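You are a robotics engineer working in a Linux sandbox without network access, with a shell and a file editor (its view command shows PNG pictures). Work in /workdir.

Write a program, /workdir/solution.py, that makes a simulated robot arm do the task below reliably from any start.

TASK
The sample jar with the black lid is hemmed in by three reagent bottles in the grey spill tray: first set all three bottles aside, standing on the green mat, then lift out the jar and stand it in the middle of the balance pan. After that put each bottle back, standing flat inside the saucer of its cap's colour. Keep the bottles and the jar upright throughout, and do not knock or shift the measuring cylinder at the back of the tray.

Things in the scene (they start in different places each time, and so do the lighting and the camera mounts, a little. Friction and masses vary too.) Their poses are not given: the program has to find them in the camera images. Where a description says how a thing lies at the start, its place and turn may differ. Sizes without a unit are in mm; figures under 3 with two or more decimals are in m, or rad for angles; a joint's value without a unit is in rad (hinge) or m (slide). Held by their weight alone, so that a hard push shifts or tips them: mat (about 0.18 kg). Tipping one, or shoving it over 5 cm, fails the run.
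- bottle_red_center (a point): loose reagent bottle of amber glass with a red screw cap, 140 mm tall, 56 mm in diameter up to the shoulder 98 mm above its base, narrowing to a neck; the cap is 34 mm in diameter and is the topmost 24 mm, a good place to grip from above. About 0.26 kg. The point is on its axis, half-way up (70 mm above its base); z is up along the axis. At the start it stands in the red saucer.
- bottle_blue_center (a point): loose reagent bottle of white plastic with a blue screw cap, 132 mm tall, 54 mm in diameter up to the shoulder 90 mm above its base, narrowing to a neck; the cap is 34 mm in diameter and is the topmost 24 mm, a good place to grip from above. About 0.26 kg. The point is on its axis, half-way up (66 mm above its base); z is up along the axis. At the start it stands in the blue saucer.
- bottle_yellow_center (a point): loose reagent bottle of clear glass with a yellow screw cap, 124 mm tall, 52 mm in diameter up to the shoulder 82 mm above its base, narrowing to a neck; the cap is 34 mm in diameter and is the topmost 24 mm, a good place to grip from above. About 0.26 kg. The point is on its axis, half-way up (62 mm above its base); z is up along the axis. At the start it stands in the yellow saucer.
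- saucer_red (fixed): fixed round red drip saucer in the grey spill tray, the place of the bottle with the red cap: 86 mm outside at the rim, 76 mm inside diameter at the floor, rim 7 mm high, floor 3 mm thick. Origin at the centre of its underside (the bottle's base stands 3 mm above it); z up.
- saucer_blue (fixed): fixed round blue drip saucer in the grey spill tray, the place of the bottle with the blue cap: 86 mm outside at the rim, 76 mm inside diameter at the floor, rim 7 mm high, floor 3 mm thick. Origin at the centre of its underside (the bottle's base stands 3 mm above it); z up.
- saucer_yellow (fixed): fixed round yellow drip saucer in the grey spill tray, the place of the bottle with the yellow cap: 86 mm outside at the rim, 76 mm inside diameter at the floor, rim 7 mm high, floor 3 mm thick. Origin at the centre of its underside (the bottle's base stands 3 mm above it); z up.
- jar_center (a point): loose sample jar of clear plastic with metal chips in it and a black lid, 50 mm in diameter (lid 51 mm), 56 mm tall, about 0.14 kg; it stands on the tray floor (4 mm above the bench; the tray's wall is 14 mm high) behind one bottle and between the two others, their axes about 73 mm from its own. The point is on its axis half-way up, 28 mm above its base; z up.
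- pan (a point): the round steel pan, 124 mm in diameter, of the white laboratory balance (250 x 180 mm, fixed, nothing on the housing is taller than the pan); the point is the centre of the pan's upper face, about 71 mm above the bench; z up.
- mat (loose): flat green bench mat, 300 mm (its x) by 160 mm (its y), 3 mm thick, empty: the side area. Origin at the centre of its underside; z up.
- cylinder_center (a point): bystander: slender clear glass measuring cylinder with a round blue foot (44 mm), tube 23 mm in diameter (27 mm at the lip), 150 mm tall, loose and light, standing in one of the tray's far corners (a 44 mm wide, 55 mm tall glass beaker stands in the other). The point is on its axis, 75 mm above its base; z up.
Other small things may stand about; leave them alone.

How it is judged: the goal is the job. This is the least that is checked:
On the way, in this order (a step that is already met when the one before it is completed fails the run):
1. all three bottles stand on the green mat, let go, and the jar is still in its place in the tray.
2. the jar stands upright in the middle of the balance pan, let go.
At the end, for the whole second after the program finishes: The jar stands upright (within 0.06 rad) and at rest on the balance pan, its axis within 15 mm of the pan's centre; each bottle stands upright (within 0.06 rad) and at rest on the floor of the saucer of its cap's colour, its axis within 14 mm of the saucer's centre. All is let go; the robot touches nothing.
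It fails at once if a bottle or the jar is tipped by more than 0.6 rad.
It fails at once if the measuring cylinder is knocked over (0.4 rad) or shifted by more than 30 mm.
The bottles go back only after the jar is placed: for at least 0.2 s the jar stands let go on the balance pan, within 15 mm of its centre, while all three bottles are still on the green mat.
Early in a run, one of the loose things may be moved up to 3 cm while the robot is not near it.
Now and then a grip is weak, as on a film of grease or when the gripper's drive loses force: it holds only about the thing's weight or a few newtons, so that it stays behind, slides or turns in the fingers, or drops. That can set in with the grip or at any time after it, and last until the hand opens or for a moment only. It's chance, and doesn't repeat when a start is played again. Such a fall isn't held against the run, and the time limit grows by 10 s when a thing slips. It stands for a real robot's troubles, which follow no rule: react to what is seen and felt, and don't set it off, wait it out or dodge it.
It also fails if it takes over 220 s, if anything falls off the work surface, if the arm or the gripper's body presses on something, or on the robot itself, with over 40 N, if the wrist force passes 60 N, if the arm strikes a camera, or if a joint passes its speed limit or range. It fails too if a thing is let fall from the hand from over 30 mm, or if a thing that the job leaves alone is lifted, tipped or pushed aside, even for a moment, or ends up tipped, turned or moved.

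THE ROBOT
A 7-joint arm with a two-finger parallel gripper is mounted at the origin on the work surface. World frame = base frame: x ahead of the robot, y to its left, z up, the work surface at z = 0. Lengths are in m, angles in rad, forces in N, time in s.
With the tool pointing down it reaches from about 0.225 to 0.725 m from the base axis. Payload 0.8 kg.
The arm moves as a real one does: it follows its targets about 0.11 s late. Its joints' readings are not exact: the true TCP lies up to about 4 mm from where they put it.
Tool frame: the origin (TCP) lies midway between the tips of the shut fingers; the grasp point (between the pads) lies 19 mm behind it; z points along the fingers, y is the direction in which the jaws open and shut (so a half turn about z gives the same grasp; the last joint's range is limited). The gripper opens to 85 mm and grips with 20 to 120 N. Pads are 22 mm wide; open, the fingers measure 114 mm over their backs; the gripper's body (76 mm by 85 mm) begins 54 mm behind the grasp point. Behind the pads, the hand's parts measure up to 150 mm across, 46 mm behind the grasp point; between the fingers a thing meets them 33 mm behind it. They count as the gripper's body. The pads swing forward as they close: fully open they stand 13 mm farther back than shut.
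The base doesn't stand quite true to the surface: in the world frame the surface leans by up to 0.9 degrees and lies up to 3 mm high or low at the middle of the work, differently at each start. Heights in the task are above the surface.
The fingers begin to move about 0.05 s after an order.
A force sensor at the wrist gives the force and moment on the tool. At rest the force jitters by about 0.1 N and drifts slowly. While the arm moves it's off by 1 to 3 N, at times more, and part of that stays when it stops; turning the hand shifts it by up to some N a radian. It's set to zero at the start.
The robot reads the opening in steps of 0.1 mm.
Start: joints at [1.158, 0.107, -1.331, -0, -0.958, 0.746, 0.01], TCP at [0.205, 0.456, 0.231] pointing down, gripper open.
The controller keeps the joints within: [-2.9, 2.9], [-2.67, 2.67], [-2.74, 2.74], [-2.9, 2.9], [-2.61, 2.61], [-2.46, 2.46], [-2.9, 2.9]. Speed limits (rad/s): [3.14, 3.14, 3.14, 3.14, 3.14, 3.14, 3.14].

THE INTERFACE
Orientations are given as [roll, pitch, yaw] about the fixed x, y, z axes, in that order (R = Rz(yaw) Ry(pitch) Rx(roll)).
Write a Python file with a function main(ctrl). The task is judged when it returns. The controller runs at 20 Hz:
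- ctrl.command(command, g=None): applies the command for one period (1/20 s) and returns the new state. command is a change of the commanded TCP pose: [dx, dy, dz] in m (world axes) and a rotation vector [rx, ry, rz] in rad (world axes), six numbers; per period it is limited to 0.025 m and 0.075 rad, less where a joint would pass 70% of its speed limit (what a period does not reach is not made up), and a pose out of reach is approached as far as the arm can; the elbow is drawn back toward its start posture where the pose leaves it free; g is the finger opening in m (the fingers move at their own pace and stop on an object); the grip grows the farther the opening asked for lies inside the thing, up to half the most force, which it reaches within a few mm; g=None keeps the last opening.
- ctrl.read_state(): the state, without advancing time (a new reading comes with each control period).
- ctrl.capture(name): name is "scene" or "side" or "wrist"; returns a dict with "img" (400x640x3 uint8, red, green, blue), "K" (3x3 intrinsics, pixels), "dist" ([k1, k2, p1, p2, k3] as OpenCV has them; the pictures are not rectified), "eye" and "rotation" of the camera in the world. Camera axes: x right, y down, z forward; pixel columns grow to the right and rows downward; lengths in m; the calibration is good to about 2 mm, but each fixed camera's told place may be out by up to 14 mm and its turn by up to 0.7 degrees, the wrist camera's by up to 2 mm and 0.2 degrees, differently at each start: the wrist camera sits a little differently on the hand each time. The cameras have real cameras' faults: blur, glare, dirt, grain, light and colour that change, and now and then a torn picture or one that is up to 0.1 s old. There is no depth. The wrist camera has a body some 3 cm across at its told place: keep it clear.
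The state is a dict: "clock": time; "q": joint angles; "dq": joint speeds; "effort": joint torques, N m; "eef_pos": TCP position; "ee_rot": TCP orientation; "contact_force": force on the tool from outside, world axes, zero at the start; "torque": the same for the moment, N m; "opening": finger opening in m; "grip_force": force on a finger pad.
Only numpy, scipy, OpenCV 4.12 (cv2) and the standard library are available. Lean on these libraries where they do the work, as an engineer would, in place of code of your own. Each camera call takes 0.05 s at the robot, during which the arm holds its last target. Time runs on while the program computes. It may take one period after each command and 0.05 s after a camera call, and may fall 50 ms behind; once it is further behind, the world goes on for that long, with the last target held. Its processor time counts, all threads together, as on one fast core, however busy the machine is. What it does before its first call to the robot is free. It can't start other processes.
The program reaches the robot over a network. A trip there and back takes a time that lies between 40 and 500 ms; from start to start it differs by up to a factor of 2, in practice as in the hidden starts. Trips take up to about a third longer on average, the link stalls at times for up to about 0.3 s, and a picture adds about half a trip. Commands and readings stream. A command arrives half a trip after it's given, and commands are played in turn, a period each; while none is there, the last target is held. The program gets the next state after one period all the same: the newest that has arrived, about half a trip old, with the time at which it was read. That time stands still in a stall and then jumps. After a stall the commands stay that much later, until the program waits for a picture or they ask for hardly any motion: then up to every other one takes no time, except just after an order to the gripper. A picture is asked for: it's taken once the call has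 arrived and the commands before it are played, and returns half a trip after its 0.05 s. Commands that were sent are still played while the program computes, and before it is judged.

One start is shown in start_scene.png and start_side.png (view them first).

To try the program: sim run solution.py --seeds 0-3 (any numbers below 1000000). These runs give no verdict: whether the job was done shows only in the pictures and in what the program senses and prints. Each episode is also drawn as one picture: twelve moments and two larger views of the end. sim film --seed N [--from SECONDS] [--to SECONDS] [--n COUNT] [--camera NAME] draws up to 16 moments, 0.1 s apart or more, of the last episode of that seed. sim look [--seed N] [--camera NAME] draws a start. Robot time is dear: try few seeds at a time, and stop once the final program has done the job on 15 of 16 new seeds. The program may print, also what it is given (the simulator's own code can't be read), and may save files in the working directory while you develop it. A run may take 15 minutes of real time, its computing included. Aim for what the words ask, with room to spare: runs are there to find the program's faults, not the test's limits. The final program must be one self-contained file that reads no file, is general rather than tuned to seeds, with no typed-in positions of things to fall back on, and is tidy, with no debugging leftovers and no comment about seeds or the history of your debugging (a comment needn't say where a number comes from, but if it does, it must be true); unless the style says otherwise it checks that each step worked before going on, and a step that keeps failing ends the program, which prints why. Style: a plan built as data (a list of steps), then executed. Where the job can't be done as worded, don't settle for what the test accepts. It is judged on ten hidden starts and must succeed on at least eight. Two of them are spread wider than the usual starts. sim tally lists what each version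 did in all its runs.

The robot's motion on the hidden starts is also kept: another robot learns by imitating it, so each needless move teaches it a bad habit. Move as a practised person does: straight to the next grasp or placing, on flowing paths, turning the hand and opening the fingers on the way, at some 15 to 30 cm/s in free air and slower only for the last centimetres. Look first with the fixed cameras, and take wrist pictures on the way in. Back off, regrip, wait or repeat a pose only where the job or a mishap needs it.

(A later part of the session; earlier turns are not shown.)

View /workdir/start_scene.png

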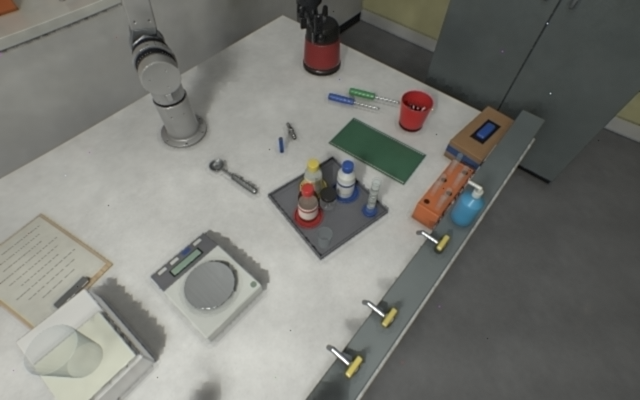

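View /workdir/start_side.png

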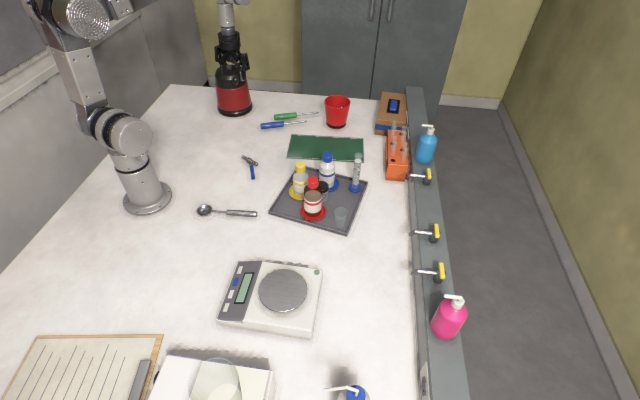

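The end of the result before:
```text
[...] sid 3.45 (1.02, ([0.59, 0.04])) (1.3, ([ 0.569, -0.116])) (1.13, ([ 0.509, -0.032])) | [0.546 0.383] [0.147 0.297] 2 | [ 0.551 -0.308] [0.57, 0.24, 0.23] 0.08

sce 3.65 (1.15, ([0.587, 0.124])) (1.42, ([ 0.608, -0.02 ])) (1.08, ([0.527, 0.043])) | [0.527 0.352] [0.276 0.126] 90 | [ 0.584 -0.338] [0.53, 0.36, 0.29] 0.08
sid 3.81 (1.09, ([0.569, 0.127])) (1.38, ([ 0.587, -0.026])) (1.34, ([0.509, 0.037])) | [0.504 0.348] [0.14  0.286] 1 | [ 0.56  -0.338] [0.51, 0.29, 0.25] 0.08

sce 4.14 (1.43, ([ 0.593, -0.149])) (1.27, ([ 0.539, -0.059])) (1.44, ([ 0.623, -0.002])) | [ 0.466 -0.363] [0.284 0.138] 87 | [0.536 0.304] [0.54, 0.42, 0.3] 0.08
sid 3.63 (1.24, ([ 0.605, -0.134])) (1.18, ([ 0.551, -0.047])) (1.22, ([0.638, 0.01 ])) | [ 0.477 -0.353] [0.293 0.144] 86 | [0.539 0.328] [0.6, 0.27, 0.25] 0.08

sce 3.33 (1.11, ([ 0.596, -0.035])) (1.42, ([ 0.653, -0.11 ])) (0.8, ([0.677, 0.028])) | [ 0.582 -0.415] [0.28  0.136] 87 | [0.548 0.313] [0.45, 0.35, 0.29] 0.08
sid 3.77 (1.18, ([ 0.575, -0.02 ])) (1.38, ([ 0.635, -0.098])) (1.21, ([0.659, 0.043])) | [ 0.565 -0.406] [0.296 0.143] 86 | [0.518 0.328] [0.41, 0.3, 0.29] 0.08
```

```bash
cd /workdir; (sed '/^if __name__/,$d' dev/coarse.py; cat <<'E'
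import pickle,time
def main(ctrl):
    log=[];pics=[]
    def cap(n):
        c=ctrl.capture(n); pics.append((n,c,ctrl.read_state())); return c
    ps=[Picture(cap(n)) for n in ("scene","side")]
    B=np.mean([[a[1] for a in bottles(p)[1]] for p in ps],0); P=np.mean([pan(p)[0][1] for p in ps],0); M=np.mean([mat(p)[0] for p in ps],0)
    s=ctrl.read_state(); cur=np.r_[s['eef_pos'],s['ee_rot'][2]]
    def step(t,g=None):
        nonlocal cur
        d=t-cur; s=ctrl.command([*d[:3],0,0,d[3]],g); cur=t.copy(); log.append((cur,g,s)); return s
    def go(t,v=0.2,g=None,w=4):
        a=cur.copy(); t=np.array(t); n=int(max(np.linalg.norm((t-a)[:3])/v,abs(t[3]-a[3])/0.7,0.3)*20)+1
        for i in range(1,n+1):
            u=i/n; step(a+(t-a)*(3*u*u-2*u**3),g)
        for i in range(w): step(t,g)
    H=list(HEIGHT.values()); names=list(HEIGHT)
    order=np.argsort(-B[:,1])
    for k in order:
        go([*B[k],0.19,0],g=0.07); c=cap('wrist')
    p=Picture(c); g=Grid(B[k]-.06,B[k]+.06,0.001)
    m=paint(p.top_view(g,H[k]-.003),names[k]); xy=g.peaks(g.ring(m,0,.016)-g.ring(m,.02,.026),1)[0][1]
    print(B[k],xy)
    go([*xy,H[k]+.007-.027,0],0.1); cap('wrist')
    for i in range(16): step(cur,0.02)
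    cap('wrist')
    z=cur[2]
    go([*xy,z+.04,0],0.1,w=10); cap('wrist')
    go([*xy,z+.003,0],0.1,w=8)
    for i in range(60):
        s=step(cur-[0,0,.0003,0])
        if s['contact_force'][2]>8: break
    for i in range(8): step(cur)
    go([*xy,cur[2]+.002,0],w=4)
    for i in range(12): step(cur,0.07)
    cap('wrist')
    go([*xy,0.19,0],0.1)
    go([*B.mean(0)+[.03,0],0.19,0]); cap('wrist')
    go([*P,0.19,0]); cap('wrist')
    pickle.dump((log,pics),open('/workdir/data/move_%d.pkl'%(time.time()*1000),'wb'))
E
) > dev/probe2.py; sim run dev/probe2.py --seeds 4;  sim run dev/probe2.py --seeds 7
cat > dev/show.py <<'E'
import pickle,glob,cv2,numpy as np
np.set_printoptions(precision=4,suppress=True,linewidth=200)
ims=[]
for f in sorted(glob.glob('data/move_*')):
    log,pics=pickle.load(open(f,'rb'))
    ims+=[c['img'] for n,c,s in pics if n=='wrist']
cv2.imwrite('m.png',np.vstack([np.hstack(ims[i:i+3]) for i in range(0,18,3)])[...,::-1])
log,pics=pickle.load(open(sorted(glob.glob('data/move_*'))[0],'rb'))
for c,g,s in log[::2]: print('%.2f'%s['clock'],c,((s['eef_pos']-c[:3])*1000).round(1),s['ee_rot'].round(3),s['contact_force'].round(1),s['opening'],round(s['grip_force'],1))
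E
python3 dev/show.py
```

View /workdir/m.png

```text
seed 4: ran (18.83 s, 0.17 s of it while the program computed)
  peaks (forces smoothed over 0.04 s; joint_speed as a share of its limit): {'wrist_N': 10.69, 'joint_speed': 0.37}
  printed:
    [ 0.671 -0.038] [ 0.682 -0.043]
seed 4 drawn, picture: /workdir/pics/film_11_4.png
1 run
seed 7: ran (18.19 s, 0.19 s of it while the program computed)
  peaks (forces smoothed over 0.04 s; joint_speed as a share of its limit): {'wrist_N': 11.73, 'joint_speed': 0.26}
  printed:
    [0.5225 0.052 ] [0.5315 0.036 ]
seed 7 drawn, picture: /workdir/pics/film_12_7.png
1 run
0.60 [0.2043 0.4543 0.2264 1.1474] [-0.4  0.3  0. ] [-3.14   0.012  1.148] [ 0.   0.1 -0.1] 0.0854 0.0
0.71 [0.2074 0.4521 0.2262 1.1402] [-3.5  2.5  0.3] [-3.14   0.012  1.148] [-0.1  0.4 -0.1] 0.0854 0.0
0.81 [0.2133 0.4479 0.2258 1.1264] [-9.3  6.6  0.7] [-3.14   0.012  1.148] [-0.1  0.4  0.2] 0.074298 0.0
0.91 [0.2219 0.4418 0.2251 1.1064] [-15.1  11.5   2.8] [-3.14   0.009  1.142] [ 0.3  1.  -0.3] 0.07002799999999999 0.0
1.01 [0.233  0.434  0.2243 1.0807] [-20.4  16.8   5.8] [-3.14   0.002  1.13 ] [-0.4  0.8 -0.1] 0.07002799999999999 0.0
1.11 [0.2463 0.4245 0.2233 1.0497] [-25.2  20.5   6.5] [-3.14   0.001  1.11 ] [0.2 0.8 0.4] 0.07002799999999999 0.0
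1.21 [0.2617 0.4136 0.2222 1.014 ] [-29.4  24.    7.2] [-3.141 -0.001  1.085] [-0.5  0.4 -0.2] 0.07002799999999999 0.0
1.27 [0.2788 0.4015 0.2209 0.9741] [-38.4  30.1   8. ] [ 3.142 -0.001  1.067] [-0.   0.6 -0. ] 0.07002799999999999 0.0
1.41 [0.2976 0.3882 0.2195 0.9304] [-38.6  30.2   8.1] [-3.141 -0.001  1.023] [ 0.6  0.4 -0.7] 0.07002799999999999 0.0
1.51 [0.3178 0.3738 0.218  0.8835] [-44.6  34.3   8.6] [ 3.141 -0.001  0.99 ] [-0.2  0.6 -1.4] 0.07002799999999999 0.0
1.61 [0.3393 0.3587 0.2165 0.8337] [-49.8  38.    9.1] [ 3.141 -0.001  0.953] [-0.8 -0.1  0.2] 0.07002799999999999 0.0
1.71 [0.3617 0.3428 0.2148 0.7816] [-53.6  39.6  10. ] [ 3.141 -0.     0.908] [-1.4  1.  -0.2] 0.07002799999999999 0.0
1.80 [0.3848 0.3264 0.2131 0.7278] [-58.   41.9   9.7] [3.141 0.001 0.864] [ 0.2  0.8 -0.1] 0.07002799999999999 0.0
1.91 [0.4086 0.3095 0.2113 0.6725] [-58.5  41.8   8.6] [3.141 0.002 0.809] [ 0.3  1.5 -0.4] 0.07002799999999999 0.0
2.01 [0.4327 0.2924 0.2096 0.6165] [-59.6  43.    9. ] [3.141 0.001 0.756] [-1.   1.1  1.3] 0.07002799999999999 0.0
2.10 [0.457  0.2752 0.2078 0.56  ] [-62.6  45.    9. ] [3.141 0.001 0.706] [-1.2  1.4  0.7] 0.07002799999999999 0.0
2.21 [0.4813 0.2581 0.206  0.5037] [-61.1  43.8   8.7] [3.141 0.002 0.646] [-1.6  2.6  1.1] 0.07002799999999999 0.0
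2.31 [0.5052 0.2411 0.2042 0.448 ] [-61.   43.5   8.5] [3.141 0.002 0.59 ] [-0.8  3.8 -0.5] 0.07002799999999999 0.0
2.41 [0.5287 0.2244 0.2025 0.3934] [-60.3  43.    8.2] [3.141 0.003 0.534] [-1.   2.5 -1. ] 0.07002799999999999 0.0
2.50 [0.5515 0.2083 0.2008 0.3403] [-61.1  43.4   8. ] [3.141 0.003 0.482] [-0.3  1.5 -0.5] 0.07002799999999999 0.0
2.61 [0.5735 0.1927 0.1992 0.2894] [-57.4  40.6   7.4] [3.141 0.004 0.422] [-0.9  2.3  0.7] 0.07002799999999999 0.0
2.70 [0.5943 0.178  0.1976 0.2409] [-57.1  40.3   7. ] [3.141 0.005 0.373] [-0.1  2.6 -0.6] 0.07002799999999999 0.0
2.81 [0.6139 0.1641 0.1962 0.1956] [-52.4  36.8   6.2] [3.141 0.005 0.316] [-1.1  3.2  0. ] 0.07002799999999999 0.0
2.90 [0.6319 0.1514 0.1949 0.1537] [-50.8  35.5   5.7] [3.14  0.006 0.27 ] [-0.2  4.4  1.2] 0.07002799999999999 0.0
3.01 [0.6482 0.1398 0.1937 0.1158] [-45.2  31.4   4.8] [3.14  0.007 0.219] [-0.3  4.8 -0.6] 0.07002799999999999 0.0
3.10 [0.6625 0.1296 0.1926 0.0825] [-42.3  29.2   4.1] [3.14  0.007 0.179] [-1.   4.  -0.2] 0.07002799999999999 0.0
3.20 [0.6747 0.121  0.1917 0.0541] [-37.2  25.4   3.3] [3.14  0.008 0.138] [1.2 4.  0.1] 0.07002799999999999 0.0
3.31 [0.6846 0.114  0.191  0.0311] [-30.3  20.4   2.3] [3.14  0.008 0.099] [0.7 3.5 0.9] 0.07002799999999999 0.0
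3.41 [0.6919 0.1088 0.1904 0.0142] [-24.3  16.    1.5] [3.14  0.009 0.068] [0.8 4.1 0.3] 0.07002799999999999 0.0
3.51 [0.6964 0.1056 0.1901 0.0036] [-17.7  11.2   0.6] [3.139 0.009 0.042] [-0.3  4.5  0.9] 0.07002799999999999 0.0
3.60 [0.698  0.1045 0.19   0.    ] [-11.2   6.5  -0.3] [3.139 0.01  0.023] [0.8 5.4 0.2] 0.07002799999999999 0.0
3.71 [0.698  0.1045 0.19   0.    ] [-4.5  1.7 -0.9] [3.139 0.01  0.007] [0.1 4.7 0.1] 0.07002799999999999 0.0
3.81 [0.698  0.1045 0.19   0.    ] [-0.8  0.   0.5] [3.14  0.007 0.   ] [ 0.1  4.2 -0.1] 0.07002799999999999 0.0
4.32 [0.6894 0.0987 0.19   0.    ] [9.9 6.5 4.7] [ 3.141  0.    -0.001] [-0.   4.4 -0.3] 0.07002799999999999 0.0
4.41 [0.669 0.085 0.19  0.   ] [30.3 20.6  4.7] [ 3.141  0.    -0.001] [0.  4.5 0. ] 0.07002799999999999 0.0
4.53 [0.6445 0.0685 0.19   0.    ] [50.2 35.6  4. ] [-3.14  -0.004  0.002] [ 1.7  6.1 -0.4] 0.07002799999999999 0.0
4.62 [0.6241 0.0548 0.19   0.    ] [54.9 39.8  4.1] [-3.14  -0.002  0.003] [ 0.9  6.1 -1.1] 0.07002799999999999 0.0
4.72 [0.6155 0.049  0.19   0.    ] [39.6 27.3  7.7] [-3.141 -0.005  0.001] [ 0.8  4.1 -0.3] 0.07002799999999999 0.0
4.82 [0.6155 0.049  0.19   0.    ] [19.5 13.4 10. ] [-3.141 -0.007 -0.   ] [-0.4  3.8  1.6] 0.07002799999999999 0.0
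4.92 [0.6155 0.049  0.19   0.    ] [ 5.2  3.4 11. ] [-3.141 -0.007 -0.002] [-1.4  4.   0.4] 0.07002799999999999 0.0
5.24 [0.6203 0.0414 0.19   0.    ] [-2.6 10.   6.5] [-3.141 -0.004  0.001] [ 0.2  4.9 -0.2] 0.07002799999999999 0.0
5.35 [0.6322 0.0229 0.19   0.    ] [-14.8  28.2   5.5] [-3.141 -0.002  0.002] [-0.6  5.  -0. ] 0.07002799999999999 0.0
5.45 [ 0.647  -0.0004  0.19    0.    ] [-27.   45.3   4. ] [-3.14   0.005  0.005] [-1.9  5.9 -0.8] 0.07002799999999999 0.0
5.55 [ 0.6609 -0.0221  0.19    0.    ] [-30.9  50.6   3.6] [-3.141  0.004  0.002] [-0.9  5.4 -0.7] 0.07002799999999999 0.0
5.64 [ 0.6697 -0.036   0.19    0.    ] [-26.2  44.8   3.8] [-3.141  0.002  0.001] [0.5 6.4 0.5] 0.07002799999999999 0.0
5.75 [ 0.671 -0.038  0.19   0.   ] [-12.7  20.8   2.1] [-3.141  0.004 -0.003] [1.3 4.  0.7] 0.07002799999999999 0.0
5.84 [ 0.671 -0.038  0.19   0.   ] [-3.6  4.8  0.7] [ 3.141  0.005 -0.006] [0.1 3.4 0.1] 0.07002799999999999 0.0
6.17 [ 0.6711 -0.0381  0.1891  0.    ] [0.5 1.1 4.2] [-3.142  0.003 -0.001] [-0.1  4.5 -0.6] 0.07002799999999999 0.0
6.28 [ 0.672  -0.0385  0.1828  0.    ] [-0.2  2.  10.9] [-3.141  0.002 -0.   ] [-0.2  4.6 -0.1] 0.07002799999999999 0.0
6.38 [ 0.6736 -0.0392  0.1719  0.    ] [-1.1  2.7 22.5] [3.142 0.    0.   ] [-0.3  4.4  0.2] 0.07002799999999999 0.0
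6.47 [ 0.6755 -0.04    0.1583  0.    ] [-0.8  3.3 33.8] [ 3.141 -0.007  0.   ] [-0.3  4.   0.4] 0.07002799999999999 0.0
6.58 [ 0.6775 -0.041   0.1437  0.    ] [-1.7  4.4 38.5] [ 3.141 -0.006  0.001] [-0.2  5.3  0.1] 0.07002799999999999 0.0
6.67 [ 0.6794 -0.0418  0.1301  0.    ] [-3.1  4.3 36.6] [ 3.142 -0.     0.001] [ 0.   4.3 -0.2] 0.07002799999999999 0.0
6.78 [ 0.681  -0.0425  0.1192  0.    ] [-3.1  3.7 32.8] [-3.142  0.001  0.   ] [-0.4  4.8 -1.2] 0.07002799999999999 0.0
6.88 [ 0.6819 -0.0429  0.1129  0.    ] [-1.9  3.  25.4] [-3.142  0.001  0.   ] [ 0.2  4.9 -0.6] 0.07002799999999999 0.0
6.97 [ 0.682 -0.043  0.112  0.   ] [-1.   2.2 14.7] [-3.141  0.003 -0.   ] [ 1.   4.4 -0.3] 0.07002799999999999 0.0
7.08 [ 0.682 -0.043  0.112  0.   ] [-0.   1.6  5.9] [-3.141  0.003 -0.   ] [-0.3  4.3 -0.5] 0.07002799999999999 0.0
7.41 [ 0.682 -0.043  0.112  0.   ] [1.1 1.4 4.3] [-3.142  0.001 -0.   ] [-0.   4.8 -0.5] 0.07002799999999999 0.0
7.51 [ 0.682 -0.043  0.112  0.   ] [1.7 1.4 5.3] [ 3.141 -0.001 -0.   ] [0.1 4.7 0.2] 0.07002799999999999 0.0
7.60 [ 0.682 -0.043  0.112  0.   ] [1.2 1.4 4.5] [-3.142  0.    -0.   ] [-0.1  4.9 -0.1] 0.058193999999999996 0.0
7.70 [ 0.682 -0.043  0.112  0.   ] [1.6 1.4 4.8] [ 3.142 -0.001 -0.   ] [ 0.2  4.7 -0.2] 0.043188 0.0
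7.79 [ 0.682 -0.043  0.112  0.   ] [2.2 1.1 5.7] [ 3.141 -0.003 -0.   ] [ 0.7  4.4 -1. ] 0.03233 59.6
7.91 [ 0.682 -0.043  0.112  0.   ] [2.2 1.2 5.5] [ 3.141 -0.003 -0.   ] [0.6 4.5 1.8] 0.03233 60.0
8.01 [ 0.682 -0.043  0.112  0.   ] [2.1 1.1 5.5] [ 3.141 -0.003 -0.001] [0.9 4.7 2.2] 0.03233 60.0
8.08 [ 0.682 -0.043  0.112  0.   ] [2.  1.1 5.5] [ 3.141 -0.003 -0.001] [1.  4.4 2. ] 0.03233 60.0
8.43 [ 0.682  -0.043   0.1134  0.    ] [1.9 1.2 4.2] [ 3.141 -0.002 -0.001] [1.4 4.6 2.5] 0.03233 60.0
8.53 [ 0.682  -0.043   0.1224  0.    ] [ 1.9  1.2 -4.8] [ 3.141 -0.002 -0.   ] [1.4 4.5 2.7] 0.03233 60.0
8.63 [ 0.682  -0.043   0.1353  0.    ] [  0.9   1.3 -17.8] [-3.142  0.001 -0.001] [ 1.   4.2 -0.6] 0.03233 59.9
8.73 [ 0.682 -0.043  0.147  0.   ] [ -4.    1.8 -28. ] [-3.14   0.018 -0.   ] [-0.8  4.9 -4.3] 0.032208 59.6
8.83 [ 0.682 -0.043  0.152  0.   ] [ -2.7   1.5 -21.2] [-3.141  0.015 -0.   ] [-0.4  5.7 -4.1] 0.032208 59.7
8.93 [ 0.682 -0.043  0.152  0.   ] [ 2.   1.3 -2.4] [ 3.141 -0.002 -0.   ] [ 1.2  5.5 -1.2] 0.032208 59.7
9.03 [ 0.682 -0.043  0.152  0.   ] [3.1 1.1 6.9] [ 3.141 -0.007 -0.   ] [ 0.3  4.6 -1. ] 0.032208 59.8
9.13 [ 0.682 -0.043  0.152  0.   ] [0.9 1.3 4.9] [-3.141  0.001 -0.   ] [ 0.   4.3 -2.3] 0.032208 59.7
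9.22 [ 0.682 -0.043  0.152  0.   ] [0.4 1.4 4.8] [-3.141  0.002 -0.   ] [ 0.1  4.4 -2.7] 0.032208 59.7
9.33 [ 0.682 -0.043  0.152  0.   ] [1.2 1.3 6.1] [ 3.141 -0.001 -0.   ] [ 0.1  4.6 -1.7] 0.032208 59.7
9.65 [ 0.682  -0.043   0.1462  0.    ] [ 1.1  1.4 10.7] [-3.142  0.    -0.   ] [-0.3  4.4 -2.7] 0.032208 59.7
9.76 [ 0.682  -0.043   0.1335  0.    ] [ 1.3  1.3 23.6] [ 3.142 -0.001 -0.   ] [ 0.1  4.4 -2.2] 0.032208 59.7
9.86 [ 0.682  -0.043   0.1208  0.    ] [ 2.5  1.3 33. ] [ 3.141 -0.005 -0.   ] [-0.4  4.2 -0.6] 0.032208 59.7
9.96 [ 0.682 -0.043  0.115  0.   ] [ 1.7  1.3 26. ] [ 3.141 -0.002 -0.   ] [-0.6  3.4 -2. ] 0.032208 59.7
10.06 [ 0.682 -0.043  0.115  0.   ] [-0.6  1.4 10.9] [-3.141  0.006 -0.   ] [-1.   4.3 -3.8] 0.032208 59.7
10.14 [ 0.682 -0.043  0.115  0.   ] [-1.   1.5  3.5] [-3.141  0.008 -0.   ] [-0.1  4.8 -3.7] 0.032208 59.7
10.26 [ 0.682 -0.043  0.115  0.   ] [1.3 1.3 4.5] [ 3.142  0.    -0.   ] [ 0.3  4.8 -2.1] 0.032208 59.8
10.36 [ 0.682 -0.043  0.115  0.   ] [1.3 1.4 3.8] [-3.142  0.001 -0.   ] [-0.2  4.8 -3.2] 0.032208 59.8
10.46 [ 0.682  -0.043   0.1144  0.    ] [1.1 1.3 3.9] [-3.141  0.001 -0.   ] [-0.3  4.4 -3.1] 0.032208 59.8
10.56 [ 0.682  -0.043   0.1138  0.    ] [1.9 1.3 5.9] [ 3.142 -0.001 -0.   ] [ 0.2  4.6 -2.2] 0.032208 59.8
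10.66 [ 0.682  -0.043   0.1132  0.    ] [1.1 1.3 5.4] [-3.142  0.001 -0.   ] [-0.3  4.6 -2.9] 0.032208 59.8
10.76 [ 0.682  -0.043   0.1126  0.    ] [1.7 1.3 6.6] [ 3.142 -0.001 -0.   ] [-0.2  4.3 -2.7] 0.032208 59.8
10.86 [ 0.682 -0.043  0.112  0.   ] [2.1 1.3 7.1] [ 3.141 -0.002 -0.   ] [-0.2  4.6 -2.6] 0.032208 59.8
10.96 [ 0.682  -0.043   0.1114  0.    ] [1.8 1.4 7. ] [ 3.142 -0.002 -0.   ] [-0.1  4.8 -2.6] 0.032208 59.8
11.05 [ 0.682  -0.043   0.1108  0.    ] [1.9 1.4 7.4] [ 3.142 -0.002 -0.   ] [-0.2  4.9 -2.4] 0.032208 59.8
11.15 [ 0.682  -0.043   0.1102  0.    ] [1.6 1.4 7.3] [ 3.142 -0.002 -0.   ] [-0.3  4.5 -0.1] 0.032208 59.9
11.26 [ 0.682  -0.043   0.1096  0.    ] [1.9 1.3 8. ] [ 3.141 -0.003 -0.   ] [-0.4  4.6 -0.5] 0.032208 59.8
11.35 [ 0.682 -0.043  0.109  0.   ] [2.  1.4 8.5] [ 3.141 -0.003 -0.   ] [-0.8  4.5  1.1] 0.032208 60.0
11.45 [ 0.682  -0.043   0.1084  0.    ] [2.1 1.3 9.1] [ 3.141 -0.003 -0.   ] [-1.2  4.8  3.8] 0.032208 60.3
11.56 [ 0.682  -0.043   0.1078  0.    ] [2.2 1.3 9.7] [ 3.141 -0.004 -0.   ] [-1.9  4.6  6.8] 0.03233 60.7
11.66 [ 0.682  -0.043   0.1072  0.    ] [ 2.3  1.3 10.3] [ 3.141 -0.004 -0.   ] [-2.   4.8  8.1] 0.03233 60.8
11.75 [ 0.682  -0.043   0.1072  0.    ] [ 2.3  1.3 10.3] [ 3.141 -0.005 -0.   ] [-2.4  4.7  9.1] 0.03233 60.9
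11.85 [ 0.682  -0.043   0.1072  0.    ] [ 2.4  1.3 10.3] [ 3.141 -0.005 -0.   ] [-2.7  4.7 10.2] 0.03233 61.0
11.95 [ 0.682  -0.043   0.1072  0.    ] [ 2.4  1.3 10.3] [ 3.141 -0.005 -0.   ] [-2.8  4.7 10.3] 0.03233 61.0
12.06 [ 0.682  -0.043   0.1072  0.    ] [ 2.5  1.3 10.3] [ 3.141 -0.005 -0.   ] [-2.8  4.7 10.2] 0.03233 61.0
12.16 [ 0.682  -0.043   0.1076  0.    ] [2.5 1.2 9.9] [ 3.141 -0.005 -0.   ] [-2.7  4.7 10.4] 0.03233 61.0
12.24 [ 0.682  -0.043   0.1084  0.    ] [2.5 1.3 9.1] [ 3.141 -0.005 -0.   ] [-2.7  4.8 10.3] 0.03233 61.0
12.36 [ 0.682  -0.043   0.1091  0.    ] [2.4 1.3 8.4] [ 3.141 -0.005 -0.   ] [-2.6  4.7 10.4] 0.03233 61.0
12.46 [ 0.682  -0.043   0.1092  0.    ] [2.4 1.3 8.3] [ 3.141 -0.005 -0.   ] [-2.4  4.6 10.4] 0.03233 61.0
12.56 [ 0.682  -0.043   0.1092  0.    ] [2.3 1.3 8.3] [ 3.141 -0.005 -0.   ] [-2.4  4.7 10.3] 0.03233 61.0
12.65 [ 0.682  -0.043   0.1092  0.    ] [2.3 1.3 8.2] [ 3.141 -0.005 -0.   ] [-2.2  4.7 10.4] 0.03233 61.0
12.74 [ 0.682  -0.043   0.1092  0.    ] [2.3 1.3 8.2] [ 3.141 -0.005 -0.   ] [-2.3  4.6 10.3] 0.03233 61.0
12.86 [ 0.682  -0.043   0.1092  0.    ] [2.  1.5 4.8] [ 3.142 -0.003 -0.   ] [ 0.8  5.2 -0.2] 0.041846 0.0
12.95 [ 0.682  -0.043   0.1092  0.    ] [0.5 1.5 2.4] [-3.141  0.003 -0.   ] [-0.1  4.3 -0.5] 0.055388 0.0
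13.05 [ 0.682  -0.043   0.1092  0.    ] [1.5 1.3 4.3] [ 3.141 -0.001 -0.   ] [-0.   4.6  1.1] 0.069174 0.0
13.16 [ 0.682  -0.043   0.1092  0.    ] [0.3 1.5 2.4] [-3.141  0.003 -0.   ] [-0.1  4.7 -0.8] 0.07002799999999999 0.0
13.48 [ 0.682 -0.043  0.11   0.   ] [0.9 1.4 2.9] [-3.142  0.002 -0.   ] [-0.2  4.7  0.1] 0.07002799999999999 0.0
13.57 [ 0.682  -0.043   0.1159  0.    ] [ 1.2  1.5 -2.7] [-3.142  0.001 -0.   ] [-0.1  4.8 -0.1] 0.07002799999999999 0.0
13.68 [ 0.682  -0.043   0.1261  0.    ] [  0.5   1.4 -12.7] [-3.141  0.003 -0.   ] [-0.5  5.1 -0.4] 0.07002799999999999 0.0
13.78 [ 0.682 -0.043  0.139  0.   ] [  0.3   1.6 -21. ] [-3.141  0.004 -0.   ] [-0.7  4.6 -0.6] 0.07002799999999999 0.0
13.88 [ 0.682  -0.043   0.1532  0.    ] [  0.9   1.4 -24.9] [-3.141  0.002 -0.   ] [-0.2  4.7 -0.9] 0.07002799999999999 0.0
13.98 [ 0.682  -0.043   0.1669  0.    ] [  1.6   1.4 -25. ] [ 3.142 -0.001 -0.   ] [-0.3  5.5  0.9] 0.07002799999999999 0.0
14.07 [ 0.682  -0.043   0.1787  0.    ] [  1.9   1.4 -23.7] [ 3.141 -0.002 -0.   ] [ 0.9  5.9 -0.3] 0.07002799999999999 0.0
14.18 [ 0.682  -0.043   0.1869  0.    ] [  1.6   1.4 -18. ] [ 3.141 -0.002 -0.   ] [0.1 4.5 0.3] 0.07002799999999999 0.0
14.28 [ 0.682 -0.043  0.19   0.   ] [ 1.6  1.4 -9.1] [ 3.141 -0.001 -0.   ] [-0.6  4.2 -0.5] 0.07002799999999999 0.0
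14.38 [ 0.682 -0.043  0.19   0.   ] [1.9 1.3 0.6] [ 3.141 -0.003 -0.   ] [-0.3  4.4  0.8] 0.07002799999999999 0.0
14.48 [ 0.682 -0.043  0.19   0.   ] [1.8 1.4 5. ] [ 3.141 -0.002 -0.   ] [0.1 4.4 1. ] 0.07002799999999999 0.0
14.58 [ 0.6832 -0.0327  0.19    0.    ] [-0.4 -8.9  4.6] [-3.142  0.001 -0.   ] [-0.2  4.6  0.4] 0.07002799999999999 0.0
14.68 [ 0.686 -0.009  0.19   0.   ] [ -3.5 -32.5   4.5] [-3.142  0.002 -0.   ] [-0.2  4.8 -0.1] 0.07002799999999999 0.0
14.78 [0.689  0.0174 0.19   0.    ] [ -5.7 -55.1   5.4] [ 3.14   0.001 -0.006] [-0.4  2.  -0.4] 0.07002799999999999 0.0
14.88 [0.6912 0.0357 0.19   0.    ] [ -5.3 -54.9   5.7] [ 3.141 -0.    -0.005] [ 1.1  3.4 -1.1] 0.07002799999999999 0.0
14.96 [0.6915 0.0385 0.19   0.    ] [ -3.  -33.    5.7] [-3.141 -0.     0.001] [-0.7  5.7 -0. ] 0.07002799999999999 0.0
15.08 [0.6915 0.0385 0.19   0.    ] [-0.2 -3.1  5.1] [-3.14   0.     0.007] [-0.4  6.2 -0.9] 0.07002799999999999 0.0
15.41 [0.6911 0.0392 0.19   0.    ] [1.6 0.7 5. ] [-3.141  0.    -0.001] [-0.2  4.8  0.1] 0.07002799999999999 0.0
15.50 [0.6878 0.0447 0.19   0.    ] [ 4.9 -5.2  5. ] [-3.141  0.    -0.001] [-0.3  4.7  0. ] 0.07002799999999999 0.0
15.60 [0.6815 0.0551 0.19   0.    ] [ 11.2 -15.6   5.1] [-3.141 -0.    -0.002] [-0.1  4.7  0.4] 0.07002799999999999 0.0
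15.71 [0.6728 0.0696 0.19   0.    ] [ 18.1 -27.    4.3] [ 3.141 -0.002 -0.005] [0.4 3.1 0. ] 0.07002799999999999 0.0
15.81 [0.662  0.0876 0.19   0.    ] [ 22.8 -34.8   4.4] [ 3.141  0.    -0.003] [-0.9  4.6 -0.1] 0.07002799999999999 0.0
15.90 [0.6495 0.1083 0.19   0.    ] [ 28.5 -43.2   5.1] [ 3.141 -0.001 -0.002] [0.  3.4 0.4] 0.07002799999999999 0.0
15.98 [0.6358 0.1311 0.19   0.    ] [ 34.1 -52.4   5.5] [ 3.141 -0.002 -0.002] [-0.4  3.3 -0.6] 0.07002799999999999 0.0
16.11 [0.6212 0.1554 0.19   0.    ] [ 34.  -51.5   6.1] [-3.141 -0.002 -0.001] [ 0.1  4.1 -0.6] 0.07002799999999999 0.0
16.21 [0.6063 0.1803 0.19   0.    ] [ 38.5 -56.7   7.2] [-3.14  -0.003  0.005] [-1.8  7.   0.7] 0.07002799999999999 0.0
16.31 [0.5913 0.2051 0.19   0.    ] [ 44.  -70.5   5.7] [ 3.139 -0.003 -0.006] [ 0.4  1.2 -1.1] 0.07002799999999999 0.0
16.40 [0.5767 0.2294 0.19   0.    ] [ 44.8 -70.    5.6] [ 3.141 -0.002 -0.002] [-0.2  4.9 -0.4] 0.07002799999999999 0.0
16.51 [0.563  0.2522 0.19   0.    ] [ 42.7 -65.8   6.7] [ 3.141 -0.004 -0.001] [-0.1  4.5  0.2] 0.07002799999999999 0.0
16.61 [0.5505 0.2729 0.19   0.    ] [ 40.2 -61.6   6.6] [-3.141 -0.004 -0.001] [ 1.5  2.  -0.7] 0.07002799999999999 0.0
16.71 [0.5397 0.2909 0.19   0.    ] [ 36.4 -55.3   6.7] [-3.141 -0.004  0.   ] [ 0.6  3.9 -0.6] 0.07002799999999999 0.0
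16.81 [0.531  0.3054 0.19   0.    ] [ 31.7 -47.4   6.8] [-3.141 -0.004  0.   ] [-0.7  5.2  0.8] 0.07002799999999999 0.0
16.91 [0.5247 0.3158 0.19   0.    ] [ 25.6 -37.4   6.8] [-3.141 -0.004  0.001] [-0.3  5.   0.6] 0.07002799999999999 0.0
16.99 [0.5214 0.3213 0.19   0.    ] [ 20.1 -28.2   6.8] [-3.141 -0.004  0.001] [-0.2  4.9  0.3] 0.07002799999999999 0.0
17.10 [0.521 0.322 0.19  0.   ] [ 11.1 -13.5   6.6] [-3.141 -0.004  0.001] [-0.4  4.8 -0.1] 0.07002799999999999 0.0
17.20 [0.521 0.322 0.19  0.   ] [ 5.  -4.1  6. ] [-3.141 -0.002  0.001] [-0.1  5.2  0.7] 0.07002799999999999 0.0
```

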